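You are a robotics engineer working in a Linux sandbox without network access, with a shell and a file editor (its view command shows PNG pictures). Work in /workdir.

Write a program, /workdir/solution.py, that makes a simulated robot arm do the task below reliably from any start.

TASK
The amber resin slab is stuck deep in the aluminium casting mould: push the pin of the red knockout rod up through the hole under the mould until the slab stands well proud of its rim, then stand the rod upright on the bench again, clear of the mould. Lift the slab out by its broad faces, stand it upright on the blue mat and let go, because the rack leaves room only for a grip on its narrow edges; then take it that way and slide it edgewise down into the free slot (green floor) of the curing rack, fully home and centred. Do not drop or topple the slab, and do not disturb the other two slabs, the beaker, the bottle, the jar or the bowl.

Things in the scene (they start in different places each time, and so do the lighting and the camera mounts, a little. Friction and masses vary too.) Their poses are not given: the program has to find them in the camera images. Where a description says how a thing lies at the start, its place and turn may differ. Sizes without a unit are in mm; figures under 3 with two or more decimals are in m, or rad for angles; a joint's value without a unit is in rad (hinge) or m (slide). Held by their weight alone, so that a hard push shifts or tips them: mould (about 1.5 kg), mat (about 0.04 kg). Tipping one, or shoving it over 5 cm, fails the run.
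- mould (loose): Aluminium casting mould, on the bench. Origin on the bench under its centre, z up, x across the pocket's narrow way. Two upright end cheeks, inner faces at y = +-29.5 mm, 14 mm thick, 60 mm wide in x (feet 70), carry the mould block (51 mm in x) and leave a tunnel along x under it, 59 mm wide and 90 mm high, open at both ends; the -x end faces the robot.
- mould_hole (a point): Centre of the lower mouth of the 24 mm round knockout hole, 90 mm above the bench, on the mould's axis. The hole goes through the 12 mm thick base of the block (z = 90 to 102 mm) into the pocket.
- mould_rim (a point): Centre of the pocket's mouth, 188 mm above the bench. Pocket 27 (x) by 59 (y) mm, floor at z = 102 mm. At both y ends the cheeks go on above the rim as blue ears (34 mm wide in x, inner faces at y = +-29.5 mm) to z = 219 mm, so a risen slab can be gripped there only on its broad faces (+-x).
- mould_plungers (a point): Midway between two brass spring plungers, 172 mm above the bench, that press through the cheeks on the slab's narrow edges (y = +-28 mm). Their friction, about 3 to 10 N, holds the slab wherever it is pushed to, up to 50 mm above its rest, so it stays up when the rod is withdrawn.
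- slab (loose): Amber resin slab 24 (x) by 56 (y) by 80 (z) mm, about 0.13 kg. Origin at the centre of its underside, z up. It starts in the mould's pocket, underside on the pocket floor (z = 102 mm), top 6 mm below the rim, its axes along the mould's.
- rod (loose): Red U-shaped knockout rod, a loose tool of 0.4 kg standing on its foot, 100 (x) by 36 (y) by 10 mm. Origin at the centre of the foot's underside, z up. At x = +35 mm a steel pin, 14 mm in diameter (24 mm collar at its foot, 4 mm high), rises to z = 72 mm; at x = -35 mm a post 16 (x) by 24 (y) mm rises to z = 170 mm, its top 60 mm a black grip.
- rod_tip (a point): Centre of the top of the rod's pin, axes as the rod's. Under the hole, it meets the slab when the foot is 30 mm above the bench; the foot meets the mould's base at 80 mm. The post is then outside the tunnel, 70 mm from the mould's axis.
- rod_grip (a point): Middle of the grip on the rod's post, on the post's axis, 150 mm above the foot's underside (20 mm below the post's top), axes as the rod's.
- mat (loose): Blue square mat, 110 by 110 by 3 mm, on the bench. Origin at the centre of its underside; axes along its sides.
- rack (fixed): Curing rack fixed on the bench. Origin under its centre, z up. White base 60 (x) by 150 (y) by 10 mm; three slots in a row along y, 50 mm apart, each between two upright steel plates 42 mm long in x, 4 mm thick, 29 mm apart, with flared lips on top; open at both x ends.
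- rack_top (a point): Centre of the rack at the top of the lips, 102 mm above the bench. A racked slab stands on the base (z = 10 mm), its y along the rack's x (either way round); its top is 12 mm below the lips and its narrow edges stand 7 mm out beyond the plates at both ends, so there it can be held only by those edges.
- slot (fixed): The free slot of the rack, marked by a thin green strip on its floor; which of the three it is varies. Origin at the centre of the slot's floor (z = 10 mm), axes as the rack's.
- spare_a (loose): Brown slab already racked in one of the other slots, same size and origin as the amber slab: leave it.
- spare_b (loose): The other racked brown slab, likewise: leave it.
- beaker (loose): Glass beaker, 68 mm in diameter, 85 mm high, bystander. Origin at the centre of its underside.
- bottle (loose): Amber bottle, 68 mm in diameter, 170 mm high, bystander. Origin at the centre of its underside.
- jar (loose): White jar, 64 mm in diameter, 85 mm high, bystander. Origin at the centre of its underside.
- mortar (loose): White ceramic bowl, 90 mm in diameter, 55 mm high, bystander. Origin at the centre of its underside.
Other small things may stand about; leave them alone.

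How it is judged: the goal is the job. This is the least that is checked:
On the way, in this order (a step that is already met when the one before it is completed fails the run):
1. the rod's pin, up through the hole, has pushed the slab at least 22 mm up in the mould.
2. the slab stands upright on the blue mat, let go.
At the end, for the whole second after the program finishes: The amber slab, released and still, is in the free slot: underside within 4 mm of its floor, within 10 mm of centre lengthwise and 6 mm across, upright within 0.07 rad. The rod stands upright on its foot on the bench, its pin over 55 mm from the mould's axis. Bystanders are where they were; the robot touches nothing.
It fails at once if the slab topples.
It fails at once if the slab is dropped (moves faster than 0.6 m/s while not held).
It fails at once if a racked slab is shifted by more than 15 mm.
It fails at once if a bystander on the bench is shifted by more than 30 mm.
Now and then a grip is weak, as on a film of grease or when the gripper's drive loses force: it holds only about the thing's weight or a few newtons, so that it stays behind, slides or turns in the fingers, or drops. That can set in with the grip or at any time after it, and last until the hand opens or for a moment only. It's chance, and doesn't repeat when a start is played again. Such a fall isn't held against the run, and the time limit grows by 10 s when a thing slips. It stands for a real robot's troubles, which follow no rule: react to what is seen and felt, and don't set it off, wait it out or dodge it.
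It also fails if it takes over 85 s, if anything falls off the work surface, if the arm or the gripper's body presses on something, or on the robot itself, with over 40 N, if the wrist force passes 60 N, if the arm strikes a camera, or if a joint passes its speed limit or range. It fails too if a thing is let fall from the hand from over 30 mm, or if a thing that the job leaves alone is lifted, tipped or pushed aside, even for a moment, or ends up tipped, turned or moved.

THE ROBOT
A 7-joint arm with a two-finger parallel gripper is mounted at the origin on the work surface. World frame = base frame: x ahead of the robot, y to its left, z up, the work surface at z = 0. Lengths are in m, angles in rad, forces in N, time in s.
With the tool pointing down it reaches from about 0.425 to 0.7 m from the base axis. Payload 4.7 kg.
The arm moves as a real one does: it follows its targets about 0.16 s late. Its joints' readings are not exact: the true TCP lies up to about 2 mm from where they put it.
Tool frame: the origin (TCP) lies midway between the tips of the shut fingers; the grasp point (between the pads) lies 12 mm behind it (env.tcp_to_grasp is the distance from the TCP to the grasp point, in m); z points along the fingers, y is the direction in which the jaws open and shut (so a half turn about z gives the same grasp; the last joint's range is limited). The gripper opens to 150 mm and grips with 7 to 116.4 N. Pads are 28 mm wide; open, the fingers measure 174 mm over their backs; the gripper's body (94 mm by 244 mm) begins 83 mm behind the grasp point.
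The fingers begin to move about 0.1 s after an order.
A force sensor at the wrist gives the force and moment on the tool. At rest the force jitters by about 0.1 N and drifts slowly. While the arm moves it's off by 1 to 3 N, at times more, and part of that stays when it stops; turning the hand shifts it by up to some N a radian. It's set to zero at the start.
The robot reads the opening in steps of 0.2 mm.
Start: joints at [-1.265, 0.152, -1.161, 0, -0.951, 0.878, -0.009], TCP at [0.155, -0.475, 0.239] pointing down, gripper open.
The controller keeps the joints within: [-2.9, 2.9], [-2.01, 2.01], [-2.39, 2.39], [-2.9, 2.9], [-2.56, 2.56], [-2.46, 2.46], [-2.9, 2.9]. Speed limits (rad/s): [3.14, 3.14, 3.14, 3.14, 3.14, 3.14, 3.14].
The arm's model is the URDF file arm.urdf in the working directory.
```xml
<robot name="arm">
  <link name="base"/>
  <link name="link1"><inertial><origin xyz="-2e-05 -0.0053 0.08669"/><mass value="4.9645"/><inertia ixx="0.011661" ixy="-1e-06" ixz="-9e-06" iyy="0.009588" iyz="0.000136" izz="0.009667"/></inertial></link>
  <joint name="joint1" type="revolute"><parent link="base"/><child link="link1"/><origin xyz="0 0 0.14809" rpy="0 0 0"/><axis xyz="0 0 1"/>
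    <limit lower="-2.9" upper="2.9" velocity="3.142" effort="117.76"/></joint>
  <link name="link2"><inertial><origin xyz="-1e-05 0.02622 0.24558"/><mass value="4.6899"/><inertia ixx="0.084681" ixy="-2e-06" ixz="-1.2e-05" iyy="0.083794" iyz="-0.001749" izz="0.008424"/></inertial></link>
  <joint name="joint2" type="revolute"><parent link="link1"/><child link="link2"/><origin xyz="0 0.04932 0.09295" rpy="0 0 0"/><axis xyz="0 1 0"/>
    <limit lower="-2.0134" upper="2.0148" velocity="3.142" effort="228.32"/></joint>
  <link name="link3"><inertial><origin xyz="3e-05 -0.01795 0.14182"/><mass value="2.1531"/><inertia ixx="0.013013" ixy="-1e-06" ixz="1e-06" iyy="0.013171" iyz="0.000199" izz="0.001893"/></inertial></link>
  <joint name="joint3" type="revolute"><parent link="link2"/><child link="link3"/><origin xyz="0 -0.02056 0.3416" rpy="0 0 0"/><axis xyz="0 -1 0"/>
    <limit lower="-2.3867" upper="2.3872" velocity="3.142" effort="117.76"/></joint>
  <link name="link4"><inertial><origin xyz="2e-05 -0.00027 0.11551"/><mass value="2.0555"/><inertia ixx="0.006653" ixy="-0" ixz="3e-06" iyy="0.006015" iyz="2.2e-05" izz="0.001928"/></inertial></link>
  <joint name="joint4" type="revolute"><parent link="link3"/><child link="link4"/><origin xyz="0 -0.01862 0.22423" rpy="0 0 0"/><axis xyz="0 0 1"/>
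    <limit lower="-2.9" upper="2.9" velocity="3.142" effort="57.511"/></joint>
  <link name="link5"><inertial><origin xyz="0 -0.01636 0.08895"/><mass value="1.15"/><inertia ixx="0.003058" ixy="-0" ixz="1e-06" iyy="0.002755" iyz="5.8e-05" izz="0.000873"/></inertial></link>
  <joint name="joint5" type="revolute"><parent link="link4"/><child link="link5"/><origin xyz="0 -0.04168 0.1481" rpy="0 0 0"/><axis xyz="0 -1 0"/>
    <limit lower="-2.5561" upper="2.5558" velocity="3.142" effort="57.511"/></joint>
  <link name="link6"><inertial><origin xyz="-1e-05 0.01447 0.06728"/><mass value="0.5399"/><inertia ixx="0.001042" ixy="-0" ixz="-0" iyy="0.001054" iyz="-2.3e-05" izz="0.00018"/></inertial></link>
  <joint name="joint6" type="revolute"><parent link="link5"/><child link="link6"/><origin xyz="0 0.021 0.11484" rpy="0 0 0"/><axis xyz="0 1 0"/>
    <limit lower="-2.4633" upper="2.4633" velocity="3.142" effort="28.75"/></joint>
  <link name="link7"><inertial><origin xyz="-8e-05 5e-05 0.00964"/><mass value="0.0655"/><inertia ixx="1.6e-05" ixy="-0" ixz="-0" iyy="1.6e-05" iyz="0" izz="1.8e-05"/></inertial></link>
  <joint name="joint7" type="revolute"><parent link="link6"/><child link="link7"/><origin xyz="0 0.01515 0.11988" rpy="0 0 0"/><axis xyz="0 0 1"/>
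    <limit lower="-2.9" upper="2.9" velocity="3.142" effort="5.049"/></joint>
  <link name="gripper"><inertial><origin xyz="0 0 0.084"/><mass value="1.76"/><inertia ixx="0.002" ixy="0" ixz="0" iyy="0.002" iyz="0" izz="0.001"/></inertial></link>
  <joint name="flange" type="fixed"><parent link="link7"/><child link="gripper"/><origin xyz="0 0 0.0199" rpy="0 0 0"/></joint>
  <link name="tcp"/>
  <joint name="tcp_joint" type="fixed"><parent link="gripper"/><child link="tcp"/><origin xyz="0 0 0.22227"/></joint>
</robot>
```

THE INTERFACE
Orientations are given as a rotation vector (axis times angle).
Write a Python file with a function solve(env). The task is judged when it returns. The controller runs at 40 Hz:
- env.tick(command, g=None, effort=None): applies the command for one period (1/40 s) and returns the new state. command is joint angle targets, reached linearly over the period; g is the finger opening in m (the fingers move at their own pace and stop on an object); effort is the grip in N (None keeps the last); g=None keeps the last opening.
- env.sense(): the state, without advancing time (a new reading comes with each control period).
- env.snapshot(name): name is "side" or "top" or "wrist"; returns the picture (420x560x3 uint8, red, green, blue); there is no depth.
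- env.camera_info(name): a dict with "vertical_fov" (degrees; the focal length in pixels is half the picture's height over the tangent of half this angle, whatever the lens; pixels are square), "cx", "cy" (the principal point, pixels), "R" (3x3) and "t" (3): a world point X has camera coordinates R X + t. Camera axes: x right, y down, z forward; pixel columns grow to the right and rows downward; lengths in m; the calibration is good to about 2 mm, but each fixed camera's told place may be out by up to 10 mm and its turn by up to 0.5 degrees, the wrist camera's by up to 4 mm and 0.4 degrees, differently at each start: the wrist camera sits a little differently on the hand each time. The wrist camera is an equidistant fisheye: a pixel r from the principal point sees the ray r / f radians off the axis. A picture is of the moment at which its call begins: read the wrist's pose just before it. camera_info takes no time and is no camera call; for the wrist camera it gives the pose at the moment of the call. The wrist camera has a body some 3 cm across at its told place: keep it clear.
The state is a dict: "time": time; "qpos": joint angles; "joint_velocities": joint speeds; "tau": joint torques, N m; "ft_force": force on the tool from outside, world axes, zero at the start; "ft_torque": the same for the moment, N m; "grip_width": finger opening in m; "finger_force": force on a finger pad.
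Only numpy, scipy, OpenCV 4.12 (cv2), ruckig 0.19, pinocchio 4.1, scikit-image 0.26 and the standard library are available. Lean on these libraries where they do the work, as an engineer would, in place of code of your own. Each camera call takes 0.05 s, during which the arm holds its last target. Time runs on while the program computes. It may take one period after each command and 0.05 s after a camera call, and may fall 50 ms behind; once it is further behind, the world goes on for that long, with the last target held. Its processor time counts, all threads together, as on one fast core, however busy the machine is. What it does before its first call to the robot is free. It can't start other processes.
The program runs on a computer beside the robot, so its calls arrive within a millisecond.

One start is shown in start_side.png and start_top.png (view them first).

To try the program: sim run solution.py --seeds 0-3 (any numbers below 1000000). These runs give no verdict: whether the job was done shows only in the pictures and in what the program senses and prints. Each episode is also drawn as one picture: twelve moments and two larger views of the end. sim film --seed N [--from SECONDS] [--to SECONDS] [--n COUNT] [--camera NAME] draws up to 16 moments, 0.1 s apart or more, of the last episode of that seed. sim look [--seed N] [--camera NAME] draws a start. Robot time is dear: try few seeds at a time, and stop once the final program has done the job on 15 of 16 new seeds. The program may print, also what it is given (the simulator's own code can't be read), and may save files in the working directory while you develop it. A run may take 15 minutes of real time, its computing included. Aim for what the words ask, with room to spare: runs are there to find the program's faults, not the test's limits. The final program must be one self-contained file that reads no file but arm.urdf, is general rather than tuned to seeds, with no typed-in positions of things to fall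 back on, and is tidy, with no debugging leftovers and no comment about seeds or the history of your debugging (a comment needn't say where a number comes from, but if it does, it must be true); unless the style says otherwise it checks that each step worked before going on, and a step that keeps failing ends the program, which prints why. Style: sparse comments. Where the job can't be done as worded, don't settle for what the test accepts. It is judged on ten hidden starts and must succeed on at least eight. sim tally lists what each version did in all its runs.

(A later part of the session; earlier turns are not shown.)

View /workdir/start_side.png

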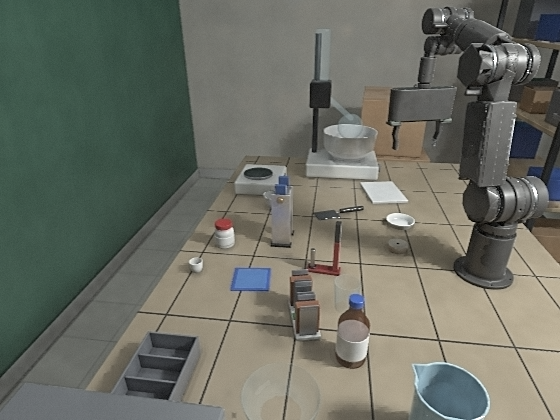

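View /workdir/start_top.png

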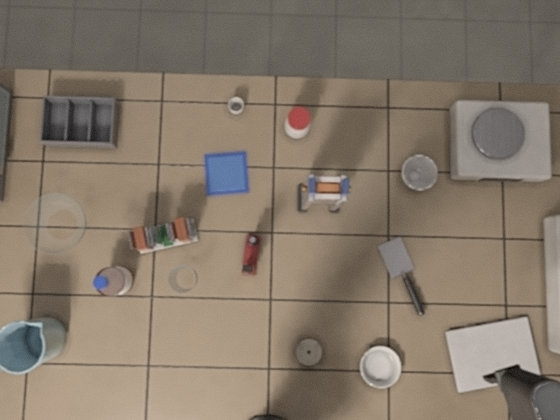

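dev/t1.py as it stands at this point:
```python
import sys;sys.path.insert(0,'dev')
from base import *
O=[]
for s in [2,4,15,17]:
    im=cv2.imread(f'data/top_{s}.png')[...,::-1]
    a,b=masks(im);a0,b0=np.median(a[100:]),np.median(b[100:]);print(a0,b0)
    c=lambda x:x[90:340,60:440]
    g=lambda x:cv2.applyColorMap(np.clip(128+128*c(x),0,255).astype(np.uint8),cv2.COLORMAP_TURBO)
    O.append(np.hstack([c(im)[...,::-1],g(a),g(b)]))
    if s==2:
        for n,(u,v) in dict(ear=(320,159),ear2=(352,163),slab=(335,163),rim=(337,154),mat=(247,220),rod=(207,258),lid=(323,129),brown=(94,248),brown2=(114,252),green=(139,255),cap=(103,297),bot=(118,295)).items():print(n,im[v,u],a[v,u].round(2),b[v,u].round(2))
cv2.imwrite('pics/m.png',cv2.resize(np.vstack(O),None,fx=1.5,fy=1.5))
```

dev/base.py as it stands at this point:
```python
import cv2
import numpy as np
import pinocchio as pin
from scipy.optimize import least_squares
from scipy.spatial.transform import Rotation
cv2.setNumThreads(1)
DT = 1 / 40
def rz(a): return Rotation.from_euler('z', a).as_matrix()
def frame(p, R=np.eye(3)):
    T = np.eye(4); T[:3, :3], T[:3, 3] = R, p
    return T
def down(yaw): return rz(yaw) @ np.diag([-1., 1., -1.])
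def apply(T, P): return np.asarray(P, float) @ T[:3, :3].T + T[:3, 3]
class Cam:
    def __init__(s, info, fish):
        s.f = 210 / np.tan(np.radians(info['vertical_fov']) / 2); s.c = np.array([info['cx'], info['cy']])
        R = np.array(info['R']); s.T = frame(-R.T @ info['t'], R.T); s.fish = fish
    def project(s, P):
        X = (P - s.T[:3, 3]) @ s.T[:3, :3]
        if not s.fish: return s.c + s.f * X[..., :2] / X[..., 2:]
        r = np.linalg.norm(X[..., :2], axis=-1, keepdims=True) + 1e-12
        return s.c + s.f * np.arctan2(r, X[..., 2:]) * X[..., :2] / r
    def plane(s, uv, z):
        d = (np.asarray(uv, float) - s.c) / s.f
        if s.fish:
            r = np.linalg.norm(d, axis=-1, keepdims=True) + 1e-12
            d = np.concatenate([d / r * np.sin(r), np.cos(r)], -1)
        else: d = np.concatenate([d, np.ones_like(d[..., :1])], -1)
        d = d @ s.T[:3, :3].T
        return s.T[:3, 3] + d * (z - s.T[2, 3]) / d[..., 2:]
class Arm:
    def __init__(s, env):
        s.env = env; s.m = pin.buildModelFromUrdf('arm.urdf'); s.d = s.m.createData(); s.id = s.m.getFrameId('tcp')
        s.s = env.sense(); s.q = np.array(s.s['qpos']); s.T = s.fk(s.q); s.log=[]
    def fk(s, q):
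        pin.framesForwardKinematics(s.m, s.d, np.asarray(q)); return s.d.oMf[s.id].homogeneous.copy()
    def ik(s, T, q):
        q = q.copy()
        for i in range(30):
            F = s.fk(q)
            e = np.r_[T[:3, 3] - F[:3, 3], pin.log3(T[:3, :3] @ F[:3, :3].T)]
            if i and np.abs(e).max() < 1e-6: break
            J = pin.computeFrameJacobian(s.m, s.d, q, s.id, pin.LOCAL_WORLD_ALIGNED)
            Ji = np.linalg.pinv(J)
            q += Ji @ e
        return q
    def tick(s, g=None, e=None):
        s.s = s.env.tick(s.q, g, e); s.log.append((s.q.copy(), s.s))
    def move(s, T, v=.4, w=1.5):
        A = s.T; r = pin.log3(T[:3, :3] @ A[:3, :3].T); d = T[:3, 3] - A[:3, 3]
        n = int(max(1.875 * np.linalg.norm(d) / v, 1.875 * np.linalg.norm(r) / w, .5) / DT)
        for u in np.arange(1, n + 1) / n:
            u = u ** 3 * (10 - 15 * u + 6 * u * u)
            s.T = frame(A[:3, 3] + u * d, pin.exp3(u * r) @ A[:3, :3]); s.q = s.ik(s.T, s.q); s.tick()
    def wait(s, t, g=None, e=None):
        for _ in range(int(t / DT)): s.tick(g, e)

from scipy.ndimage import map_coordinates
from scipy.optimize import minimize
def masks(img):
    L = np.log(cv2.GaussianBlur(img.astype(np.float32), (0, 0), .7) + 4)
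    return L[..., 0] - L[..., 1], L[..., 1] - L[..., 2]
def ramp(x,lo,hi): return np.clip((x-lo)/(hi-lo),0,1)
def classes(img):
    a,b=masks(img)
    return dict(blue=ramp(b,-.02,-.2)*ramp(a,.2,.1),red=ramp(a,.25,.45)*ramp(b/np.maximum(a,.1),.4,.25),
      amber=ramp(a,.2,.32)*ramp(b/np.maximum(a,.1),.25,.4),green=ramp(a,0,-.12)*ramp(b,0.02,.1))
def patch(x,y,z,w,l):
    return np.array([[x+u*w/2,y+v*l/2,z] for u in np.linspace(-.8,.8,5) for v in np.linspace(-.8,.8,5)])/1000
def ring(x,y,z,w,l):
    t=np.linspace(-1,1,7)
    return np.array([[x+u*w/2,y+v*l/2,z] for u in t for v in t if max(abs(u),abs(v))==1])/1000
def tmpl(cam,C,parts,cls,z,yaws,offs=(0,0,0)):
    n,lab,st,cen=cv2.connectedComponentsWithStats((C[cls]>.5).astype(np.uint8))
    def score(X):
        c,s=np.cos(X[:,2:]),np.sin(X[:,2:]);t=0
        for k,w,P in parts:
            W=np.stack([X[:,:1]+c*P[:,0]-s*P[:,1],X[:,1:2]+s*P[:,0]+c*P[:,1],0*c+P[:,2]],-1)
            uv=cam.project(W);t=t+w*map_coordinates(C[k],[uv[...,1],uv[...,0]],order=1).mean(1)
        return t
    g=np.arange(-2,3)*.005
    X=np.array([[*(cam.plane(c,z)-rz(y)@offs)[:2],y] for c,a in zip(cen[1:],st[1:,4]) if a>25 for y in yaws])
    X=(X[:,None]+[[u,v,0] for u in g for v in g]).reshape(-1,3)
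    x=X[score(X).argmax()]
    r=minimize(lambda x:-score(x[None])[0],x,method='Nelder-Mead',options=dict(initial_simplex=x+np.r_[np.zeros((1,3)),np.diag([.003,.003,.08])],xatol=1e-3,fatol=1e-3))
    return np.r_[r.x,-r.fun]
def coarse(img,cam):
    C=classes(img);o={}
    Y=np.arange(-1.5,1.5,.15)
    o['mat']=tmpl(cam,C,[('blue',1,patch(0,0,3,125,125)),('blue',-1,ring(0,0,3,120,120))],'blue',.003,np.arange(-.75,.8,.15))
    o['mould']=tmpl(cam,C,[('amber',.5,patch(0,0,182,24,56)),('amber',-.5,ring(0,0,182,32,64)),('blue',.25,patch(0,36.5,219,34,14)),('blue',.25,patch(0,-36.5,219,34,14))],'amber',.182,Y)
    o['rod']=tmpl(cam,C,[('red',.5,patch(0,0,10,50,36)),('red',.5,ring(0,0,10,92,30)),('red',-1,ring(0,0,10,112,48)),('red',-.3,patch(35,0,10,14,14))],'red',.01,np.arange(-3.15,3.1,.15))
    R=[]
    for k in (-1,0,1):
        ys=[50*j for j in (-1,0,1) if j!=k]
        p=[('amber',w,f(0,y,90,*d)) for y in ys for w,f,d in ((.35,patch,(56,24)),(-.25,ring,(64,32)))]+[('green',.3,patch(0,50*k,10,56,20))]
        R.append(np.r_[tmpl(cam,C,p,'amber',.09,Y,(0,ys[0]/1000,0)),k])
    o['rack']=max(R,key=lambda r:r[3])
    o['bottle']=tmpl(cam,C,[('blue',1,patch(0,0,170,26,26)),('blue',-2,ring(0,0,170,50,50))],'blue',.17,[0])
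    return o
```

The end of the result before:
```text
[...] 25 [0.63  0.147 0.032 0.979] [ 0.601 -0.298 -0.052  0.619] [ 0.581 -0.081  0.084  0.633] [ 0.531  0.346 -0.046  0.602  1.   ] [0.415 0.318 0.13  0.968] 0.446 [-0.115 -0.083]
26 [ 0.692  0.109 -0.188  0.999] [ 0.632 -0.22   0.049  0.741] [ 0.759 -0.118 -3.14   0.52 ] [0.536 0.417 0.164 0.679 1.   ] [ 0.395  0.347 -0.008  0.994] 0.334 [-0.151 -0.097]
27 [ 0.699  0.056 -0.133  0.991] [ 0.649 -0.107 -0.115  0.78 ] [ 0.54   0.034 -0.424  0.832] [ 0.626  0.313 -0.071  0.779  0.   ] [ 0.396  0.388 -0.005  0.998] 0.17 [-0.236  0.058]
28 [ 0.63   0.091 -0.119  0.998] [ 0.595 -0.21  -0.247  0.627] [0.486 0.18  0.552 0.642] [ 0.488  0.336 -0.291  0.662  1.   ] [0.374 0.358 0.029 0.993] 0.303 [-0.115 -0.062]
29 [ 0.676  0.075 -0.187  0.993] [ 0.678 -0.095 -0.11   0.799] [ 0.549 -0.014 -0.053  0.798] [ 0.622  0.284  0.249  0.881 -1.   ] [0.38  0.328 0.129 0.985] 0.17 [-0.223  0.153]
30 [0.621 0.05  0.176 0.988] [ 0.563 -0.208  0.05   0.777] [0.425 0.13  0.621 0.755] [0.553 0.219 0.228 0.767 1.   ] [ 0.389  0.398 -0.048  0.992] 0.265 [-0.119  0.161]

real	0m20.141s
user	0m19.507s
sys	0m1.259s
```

```bash
cd /workdir; for f in dev/base.py dev/p1.py; do sed -i "s/('red',-1,ring(0,0,10,112,48))/('red',-1.5,ring(0,0,10,112,48))/; s/np.arange(-3.15,3.1,.15))/Y)/" $f; done; sim run dev/p1.py --seeds 2; sim run dev/p1.py --seeds 20; cat > dev/show.py <<'E'
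import pickle,sys,cv2,numpy as np
V=pickle.load(open(sys.argv[1],'rb'))[0]
I=[v['img'][...,::-1] for v in V]
cv2.imwrite('pics/m.png',np.vstack([np.hstack(I[3*r:3*r+3]) for r in range(4)]))
E
python dev/show.py data/v0.pk
```

View /workdir/pics/m.png

```text
seed 2: ran (17.17 s, 0.07 s of it while the program computed)
  peaks (forces smoothed over 0.04 s; joint_speed as a share of its limit): {'wrist_N': 8.75, 'joint_speed': 0.87}
  printed:
    {'mat': array([0.5913, 0.0593, 0.0778, 0.9858]), 'mould': array([ 0.7047, -0.1393, -0.2438,  0.7786]), 'rod': array([0.4861, 0.1601, 0.1127, 0.7589]), 'rack': array([ 0.5041,  0.3704, -0.1626,  0.7287, -1.    ]), 'bottle': array([0.3996, 0.366 , 0.0325, 0.9956])}
    mould0 [-0.1955  0.5379 -0.6838 -0.     -0.7966  1.1232  0.0483] [-0.2702 -0.6212  0.2657] [ -81.1951  -10.615  -202.6966] [ 0.0454  1.8034 -0.0503]
    mould1 [-0.3268  0.9335 -0.1569  0.     -0.5181  1.5331 -1.653 ] [-0.928  -2.676   0.0829] [ -81.1983  -10.6142 -202.6943] [-2.4906  2.6055 -0.0099]
    mould2 [-0.0777  0.9944 -0.0786 -0.     -0.4363  1.6323  1.7361] [0.0382 0.7379 0.0114] [ -81.1963  -10.6142 -202.696 ] [-0.619  -0.8844  0.2159]
    mould3 [-0.1904  0.3544 -0.9045 -0.     -0.899   0.9837  0.0534] [-0.2573 -1.6424  0.1852] [ -81.1947  -10.613  -202.6976] [ 0.1211  1.7782 -0.2097]
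    rod0 [ 0.3506 -0.0443 -1.3181 -0.     -1.0577  0.81    0.2379] [-0.7476  1.8764  0.4416] [ -81.1951  -10.614  -202.6945] [-0.5841  2.4388  0.0115]
    rod1 [ 0.3235  0.0978 -1.1955 -0.     -1.      0.8482  0.2108] [ 0.8365 -2.5569 -0.1308] [ -81.1939  -10.617  -202.697 ] [-0.5399  2.1506  0.073 ]
    mat [ 0.1085  0.1735 -1.1061 -0.     -0.9727  0.8892  0.1085] [-0.11    0.274   0.0428] [ -81.1947  -10.6144 -202.6968] [-0.0681  1.8852 -0.0824]
    rack0 [ 0.7395  0.3393 -0.9902 -0.     -0.8974  0.9146  0.9021] [-1.7954  1.7923  0.0874] [ -81.1952  -10.6141 -202.6974] [ 0.0484  1.9548 -0.1307]
    rack1 [ 0.514   0.3322 -1.044   0.     -0.8933  0.872  -0.8934] [ 1.2871 -2.0273 -0.0618] [ -81.1944  -10.6141 -202.6981] [-3.1082  2.9738  0.2396]
seed 2 drawn, picture: /workdir/pics/film_2_2.png
1 run
seed 20: ran (16.24 s, 0.09 s of it while the program computed)
  peaks (forces smoothed over 0.04 s; joint_speed as a share of its limit): {'wrist_N': 9.19, 'joint_speed': 0.92}
  printed:
    {'mat': array([ 0.6781, -0.0576,  0.1764,  0.9842]), 'mould': array([ 0.489 , -0.2732,  0.0164,  0.5338]), 'rod': array([ 0.4856, -0.0594, -0.3427,  0.8182]), 'rack': array([ 0.6164,  0.1295, -0.1938,  0.9117, -1.    ]), 'bottle': array([0.4254, 0.3144, 0.0029, 0.9989])}
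    mould0 [-0.6125  0.113  -1.1727 -0.     -0.9754  0.8805 -0.6289] [ 0.3227 -0.4222  0.5037] [ -81.19    -10.61   -202.7025] [-4.9711 -5.237   0.2507]
    mould1 [-0.645   0.4784 -0.7584 -0.     -0.8265  1.0783 -2.2315] [ 0.0001  0.5632 -0.241 ] [ -81.1921  -10.6118 -202.7019] [  0.8382 -12.4173   0.2215]
    mould2 [-0.3684  0.2132 -1.0677  0.     -0.9373  0.9234  1.1852] [ 0.2053 -0.2444  0.2002] [ -81.1888  -10.6111 -202.7023] [ 1.9418  0.5021 -0.0924]
    mould3 [-0.6933 -0.0147 -1.2953  0.     -1.0257  0.8352 -0.7097] [-1.4098 -1.0678  0.4508] [ -81.1898  -10.609  -202.7013] [-4.8304 -5.7735 -0.2724]
    rod0 [-0.0841 -0.108  -1.3772  0.     -1.0626  0.8098  0.2587] [-0.5727  1.7959 -1.0636] [ -81.1892  -10.6104 -202.701 ] [-4.1226 -3.5197  0.0213]
    rod1 [-0.115   0.0328 -1.2629  0.     -1.005   0.841   0.2278] [-0.1854 -1.8121  0.1143] [ -81.1884  -10.61   -202.7032] [-4.4948 -2.9536 -0.0325]
    mat [-0.1054  0.4182 -0.832   0.     -0.8549  1.0365 -0.1054] [-0.087   0.3723  0.1963] [ -81.1886  -10.6113 -202.702 ] [-4.9823 -5.3112  0.0088]
    rack0 [ 0.2628  0.2835 -1.0583  0.     -0.9008  0.899   0.4566] [-0.1596  1.9935  0.3232] [ -81.1896  -10.6096 -202.7021] [-5.05   -3.6115 -0.2798]
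    rack1 [ 0.061   0.4327 -0.9267  0.     -0.8371  0.9452 -1.3153] [-0.1613 -2.3829 -0.1968] [ -81.1915  -10.6099 -202.7007] [ -0.605  -11.8289   0.2836]
seed 20 drawn, picture: /workdir/pics/film_3_20.png
1 run
```

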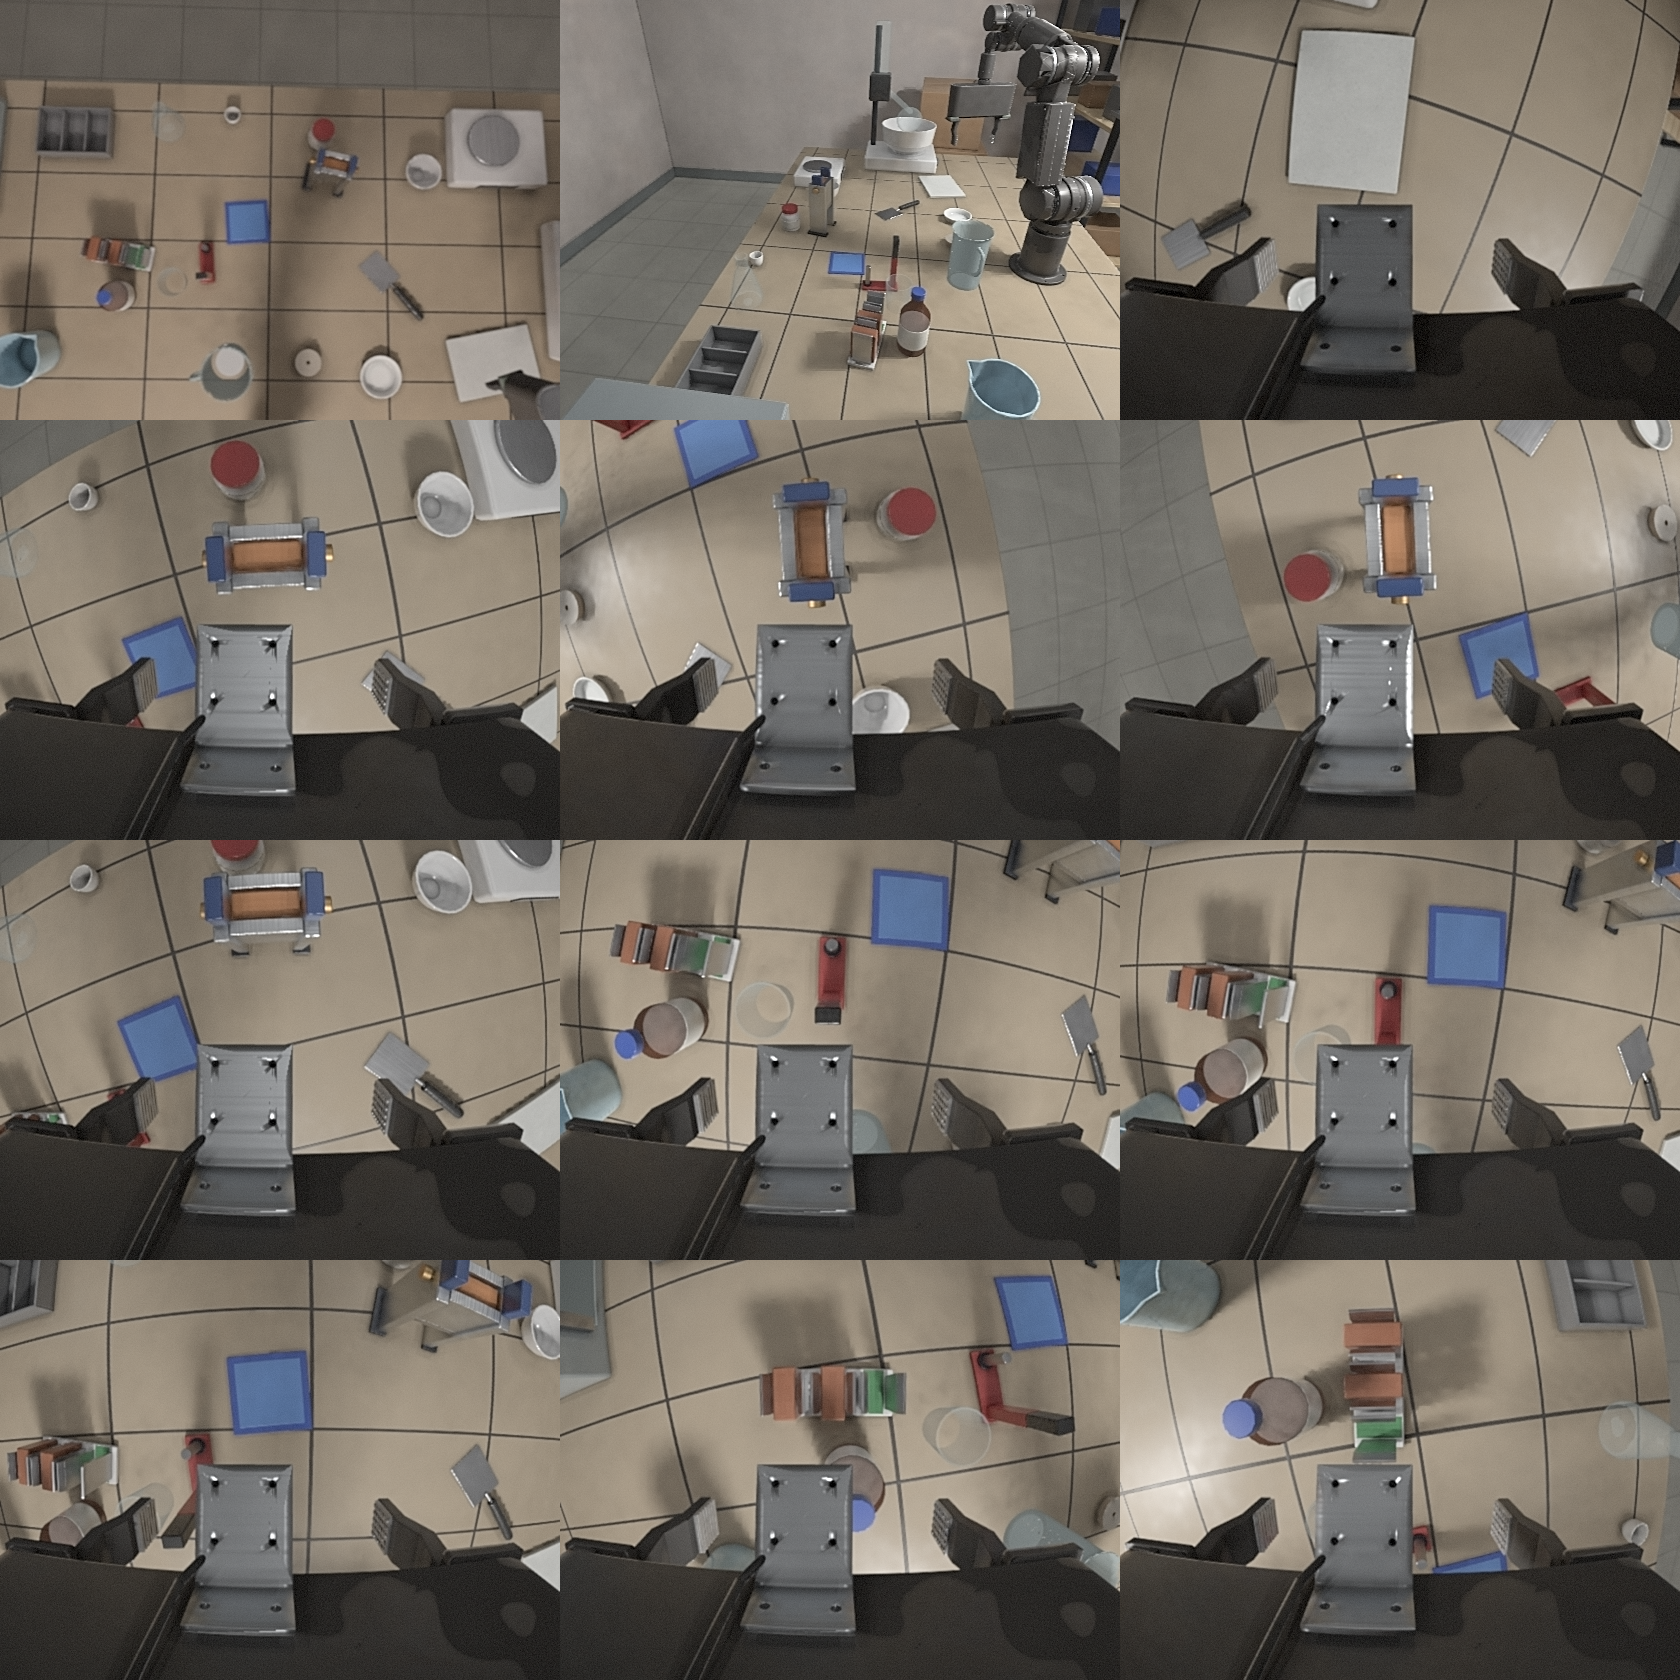

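```bash
cd /workdir; cat > dev/t2.py <<'E'
import pickle,sys,cv2,numpy as np
np.set_printoptions(precision=2,suppress=True,linewidth=200)
O=[]
for f in (0,1):
    V,c,L=pickle.load(open(f'data/v{f}.pk','rb'))
    O.append(np.hstack([cv2.resize(V[i]['img'][30:210,180:360,::-1],None,fx=2.7,fy=2.7,interpolation=cv2.INTER_CUBIC) for i in (3,7,10,11)]))
cv2.imwrite('pics/m.png',np.vstack(O))
cv2.imwrite('pics/m2.png',np.hstack([cv2.resize(V[1]['img'][100:330,150:450,::-1],None,fx=3,fy=3,interpolation=cv2.INTER_CUBIC),cv2.resize(V[6]['img'][0:345,100:500,::-1],None,fx=2,fy=2,interpolation=cv2.INTER_CUBIC)]))
V,c,L=pickle.load(open(f'data/v0.pk','rb'))
for q,s in L[90:290:3]:print(round(s['time'],2),(s['qpos']-q)*1000,s['joint_velocities'][[0,6]],s['ft_force'],s['ft_torque'])
E
python dev/t2.py
```

View /workdir/pics/m.png

View /workdir/pics/m2.png

```text
2.49 [-0.81 -0.7  -0.1  -0.45 -0.6  -0.18 -0.76] [-0.  0.] [-0.11  1.88 -0.08] [0.   0.   0.02]
2.57 [-0.76 -0.51 -0.04 -0.43 -0.39 -0.08 -0.54] [-0.  0.] [ 0.05  1.8  -0.05] [ 0.   -0.02  0.01]
2.69 [-0.43 -0.94 -0.87 -0.44 -0.54 -0.54  3.71] [0. 0.] [-0.02  1.85 -0.01] [0.02 0.   0.01]
2.77 [ 1.76 -4.77 -5.79 -0.45 -2.41 -3.4  28.67] [-0.   -0.04] [-0.06  2.04 -0.15] [ 0.02  0.02 -0.02]
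2.84 [  6.91 -12.79 -15.91  -0.44  -6.33  -9.35  79.52] [ 0.  -0.2] [-0.47  1.88 -0.68] [ 0.03  0.03 -0.02]
2.92 [ 15.03 -24.17 -30.37  -0.33 -11.98 -17.03 149.69] [-0.02 -0.66] [-0.45  3.49 -0.16] [0.08 0.02 0.01]
2.99 [ 22.55 -37.59 -47.68  -0.35 -18.96 -24.05 221.63] [-0.09 -1.11] [0.17 2.34 0.26] [ 0.08  0.   -0.03]
3.07 [ 28.46 -51.71 -66.36  -0.37 -27.36 -31.79 290.22] [-0.13 -1.58] [-2.47  3.44 -0.31] [ 0.08  0.15 -0.04]
3.14 [ 32.81 -64.98 -84.47  -0.38 -35.3  -45.63 346.92] [-0.16 -2.01] [-0.69  1.97  0.45] [ 0.04  0.01 -0.01]
3.22 [  35.09  -76.56 -100.74   -0.4   -43.97  -58.92  385.07] [-0.19 -2.34] [-0.92  1.12 -0.65] [ 0.03  0.01 -0.01]
3.29 [  35.27  -85.2  -113.47   -0.43  -52.47  -71.5   400.49] [-0.2  -2.54] [-0.4   1.63 -1.05] [ 0.02  0.   -0.02]
3.37 [  33.47  -89.76 -120.79   -0.45  -60.16  -81.93  391.42] [-0.2  -2.59] [-1.87  1.42  0.57] [-0.03 -0.02 -0.02]
3.44 [  29.97  -89.05 -120.76   -0.47  -65.82  -88.49  355.06] [-0.19 -2.57] [-2.12  3.6   1.35] [-0.05 -0.05  0.01]
3.52 [  24.8   -81.94 -111.71   -0.46  -67.37  -90.25  295.15] [-0.18 -2.12] [-0.48  4.62  1.24] [-0.01 -0.03 -0.02]
3.59 [ 17.73 -68.01 -93.19  -0.45 -62.11 -86.57 228.58] [-0.17 -1.79] [-1.44  2.26  0.28] [-0.05 -0.1   0.03]
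3.67 [  8.77 -48.63 -67.35  -0.46 -48.64 -66.62 156.78] [-0.16 -1.34] [-2.51  0.8   0.75] [-0.03 -0.03  0.02]
3.74 [ -1.54 -27.88 -39.86  -0.67 -30.34 -41.11  90.26] [-0.13 -0.86] [-2.39  0.3   0.02] [-0.15 -0.06  0.  ]
3.82 [ -5.65 -11.98 -18.76  -2.54 -14.65 -19.89  42.39] [-0.01 -0.47] [-3.16  1.09  0.45] [-0.22 -0.01 -0.01]
3.89 [-5.23 -4.17 -7.83 -0.12 -6.38 -8.61 18.16] [ 0.01 -0.27] [-1.22  6.33  0.37] [ 0.35 -0.2  -0.01]
3.97 [-4.8  -1.24 -3.04 -0.37 -2.73 -3.47  7.25] [ 0.01 -0.09] [-2.2   3.76 -0.04] [ 0.1  -0.08  0.01]
4.04 [-4.82 -0.45 -0.98 -0.48 -1.14 -1.33  2.88] [ 0.   -0.03] [-2.13  2.24 -0.11] [-0.01 -0.03 -0.01]
4.12 [-4.81 -0.25 -0.23 -0.49 -0.49 -0.49  1.12] [ 0.   -0.01] [-2.69  2.13  0.27] [-0.03 -0.02 -0.01]
4.19 [-4.61 -0.17 -0.04 -0.5  -0.24 -0.17  0.43] [ 0.   -0.01] [-2.85  2.3   0.36] [-0.03 -0.02 -0.02]
4.27 [-3.99 -0.14 -0.01 -0.48 -0.13 -0.05  0.15] [ 0.01 -0.  ] [-2.37  2.42  0.12] [-0.03 -0.01 -0.03]
4.39 [-2.13 -0.09  0.01 -0.46 -0.04  0.02 -0.31] [0.02 0.  ] [-2.69  2.47  0.15] [-0.01 -0.03 -0.02]
4.47 [-1.54  0.05  0.15 -0.46  0.11  0.18 -4.69] [ 0.01 -0.  ] [-2.62  3.06  0.24] [-0.03 -0.01 -0.02]
4.54 [ -1.84   0.4    0.62  -0.47   0.52   0.71 -17.42] [0.01 0.07] [-2.9   2.52  0.36] [-0.   -0.03 -0.03]
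4.62 [ -2.98   1.08   1.52  -0.48   1.31   1.72 -36.33] [0.01 0.16] [-2.56  2.13  0.59] [-0.03 -0.03 -0.02]
4.69 [ -4.92   2.14   2.91  -0.48   2.54   3.28 -62.31] [0.02 0.31] [-2.76  2.03  0.78] [-0.04 -0.02 -0.  ]
4.77 [ -7.68   3.55   4.77  -0.51   4.16   5.36 -94.19] [0.03 0.49] [-2.23  2.38 -0.04] [-0.05 -0.01  0.01]
4.84 [ -10.47    5.27    7.02   -0.5     6.13    7.87 -129.99] [0.06 0.72] [-2.38  3.43 -0.14] [-0.03 -0.01 -0.01]
4.92 [ -13.24    7.14    9.51   -0.5     8.25   10.48 -167.96] [0.07 0.96] [-3.12  1.74 -0.69] [-0.04  0.01 -0.  ]
4.99 [ -16.16    9.05   12.09   -0.5     9.71   10.44 -206.54] [0.09 1.22] [-2.96  1.67 -1.85] [-0.06 -0.06 -0.01]
5.07 [ -18.98   10.86   14.37   -0.5     9.58   10.49 -244.34] [0.11 1.47] [-2.34  2.44 -0.89] [-0.05 -0.01 -0.01]
5.14 [ -21.63   11.84   15.09   -0.5     9.18    9.82 -280.07] [0.13 1.72] [-2.88  1.51 -0.5 ] [-0.06 -0.02  0.01]
5.22 [ -24.01   11.68   14.24   -0.49    8.22    8.75 -312.61] [0.14 1.95] [-1.13  2.03 -2.06] [-0.05  0.    0.01]
5.29 [ -26.06   10.63   12.9    -0.49    6.98    7.13 -341.04] [0.16 2.16] [-1.83  3.37 -1.33] [-0.04 -0.    0.01]
5.37 [ -27.73    9.14   11.03   -0.49    5.36    5.03 -364.53] [0.17 2.34] [-1.33  3.6  -1.32] [-0.04  0.01  0.01]
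5.44 [ -28.96    7.33    8.59   -0.48    3.32    2.38 -382.47] [0.18 2.48] [-1.52  2.89  0.41] [-0.04 -0.01  0.01]
5.52 [ -29.73    4.56    4.9    -0.48    0.19   -1.64 -394.41] [0.19 2.58] [-2.73  1.84  0.64] [-0.01 -0.    0.02]
5.59 [ -29.99    0.72   -0.13   -0.47   -4.15   -7.21 -400.01] [0.2  2.65] [-1.64  4.2   0.81] [-0.    0.    0.02]
5.67 [ -29.77   -4.03   -6.53   -0.46   -8.9   -11.55 -398.98] [0.2  2.68] [ 0.28  1.36 -1.78] [0.01 0.04 0.02]
5.74 [ -29.04   -8.53  -11.83   -0.46  -11.6   -14.17 -389.86] [0.2  2.69] [1.24 0.56 0.64] [0.03 0.03 0.02]
5.82 [ -27.89  -11.16  -14.57   -0.45  -13.65  -16.95 -371.46] [0.19 2.67] [ 0.75  1.2  -1.18] [ 0.02 -0.    0.02]
5.89 [ -26.27  -12.66  -16.51   -0.45  -15.56  -19.17 -347.04] [0.18 2.43] [ 1.39 -1.27  0.25] [0.02 0.01 0.03]
5.97 [ -24.06  -13.53  -17.64   -0.45  -17.02  -20.82 -321.88] [0.18 2.31] [-1.21  1.44 -0.08] [0.03 0.   0.  ]
6.04 [ -21.12  -13.84  -17.94   -0.45  -17.91  -21.72 -292.17] [0.17 2.15] [-1.02  1.6   1.11] [ 0.05 -0.01 -0.02]
6.12 [ -17.35  -13.54  -17.5    -0.45  -18.11  -21.76 -258.67] [0.16 1.94] [-0.27 -0.27 -0.23] [ 0.06 -0.02 -0.01]
6.19 [ -12.68  -12.68  -16.36   -0.45  -17.54  -20.88 -222.23] [0.16 1.71] [-0.37 -0.37  0.06] [ 0.05 -0.02 -0.04]
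6.27 [  -7.09  -11.33  -14.58   -0.45  -16.19  -19.08 -184.02] [0.15 1.46] [-0.2  -2.64 -0.  ] [ 0.06 -0.01 -0.03]
6.34 [  -0.62   -9.56  -12.31   -0.45  -14.1   -16.46 -145.33] [0.14 1.2 ] [-0.51  0.94 -0.29] [ 0.06 -0.03 -0.03]
6.42 [   3.89   -7.55   -9.75   -0.32  -11.46  -13.23 -107.7 ] [0.05 0.95] [-0.56  0.43 -0.36] [ 0.16 -0.04 -0.01]
6.49 [  4.86  -5.47  -7.11  -0.48  -8.54  -9.75 -72.58] [0.04 0.7 ] [-0.1  -1.15  0.33] [ 0.01 -0.01 -0.05]
6.57 [  6.82  -3.53  -4.68  -0.45  -5.68  -6.39 -41.92] [0.04 0.48] [ 0.22 -0.73 -0.49] [ 0.04 -0.03 -0.03]
6.64 [  9.11  -1.93  -2.67  -0.4   -3.25  -3.55 -17.62] [0.03 0.29] [-1.17 -0.64 -0.42] [ 0.08 -0.04 -0.02]
6.72 [ 9.78 -0.88 -1.31 -0.39 -1.57 -1.62 -4.43] [-0.01  0.11] [ 0.12 -0.05 -0.77] [ 0.11 -0.02 -0.01]
6.79 [ 8.68 -0.39 -0.59 -0.47 -0.71 -0.67  0.97] [-0.01  0.04] [-0.12 -0.89 -0.15] [ 0.05 -0.02 -0.03]
6.87 [ 7.84 -0.2  -0.26 -0.45 -0.32 -0.26  2.54] [-0.01  0.01] [-0.38 -0.77  0.44] [ 0.05 -0.02 -0.02]
6.94 [ 6.7  -0.12 -0.11 -0.45 -0.15 -0.09  2.68] [-0.02 -0.  ] [-0.49 -0.55  0.23] [ 0.05 -0.03 -0.01]
7.02 [ 5.13 -0.07 -0.05 -0.45 -0.08 -0.03  2.68] [-0.02 -0.  ] [-0.45 -0.94  0.23] [ 0.05 -0.04 -0.02]
7.09 [ 3.24 -0.04 -0.03 -0.47 -0.05 -0.01  2.68] [-0.02  0.  ] [-0.78 -1.13 -0.03] [ 0.04 -0.04 -0.03]
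7.17 [ 1.68 -0.03 -0.01 -0.47 -0.03  0.    2.67] [-0.02 -0.01] [-0.45 -0.86  0.17] [ 0.03 -0.02 -0.03]
7.29 [ 0.1   0.89  1.11 -0.47  1.41  1.64  2.69] [-0.01 -0.01] [-1.09 -1.13  0.31] [ 0.04 -0.02 -0.02]
7.37 [ 0.53 12.4  15.45 -0.46 19.1  22.17 17.15] [-0.   -0.04] [-1.03 -0.62  0.09] [ 0.04 -0.02  0.  ]
7.44 [ 2.68 42.48 53.76 -0.46 57.61 67.5  54.45] [-0.01 -0.2 ] [-0.43 -1.19  1.38] [ 0.05 -0.05 -0.02]
7.52 [  6.28  79.2   99.56  -0.43  92.5  111.86 111.7 ] [-0.02 -0.5 ] [ 0.96 -0.55 -0.84] [ 0.05 -0.09 -0.04]
7.59 [ 10.86 111.43 142.74   0.45 113.07 143.96 179.99] [-0.04 -0.92] [ 1.45 -0.71  0.79] [ 0.09 -0.14 -0.05]
```

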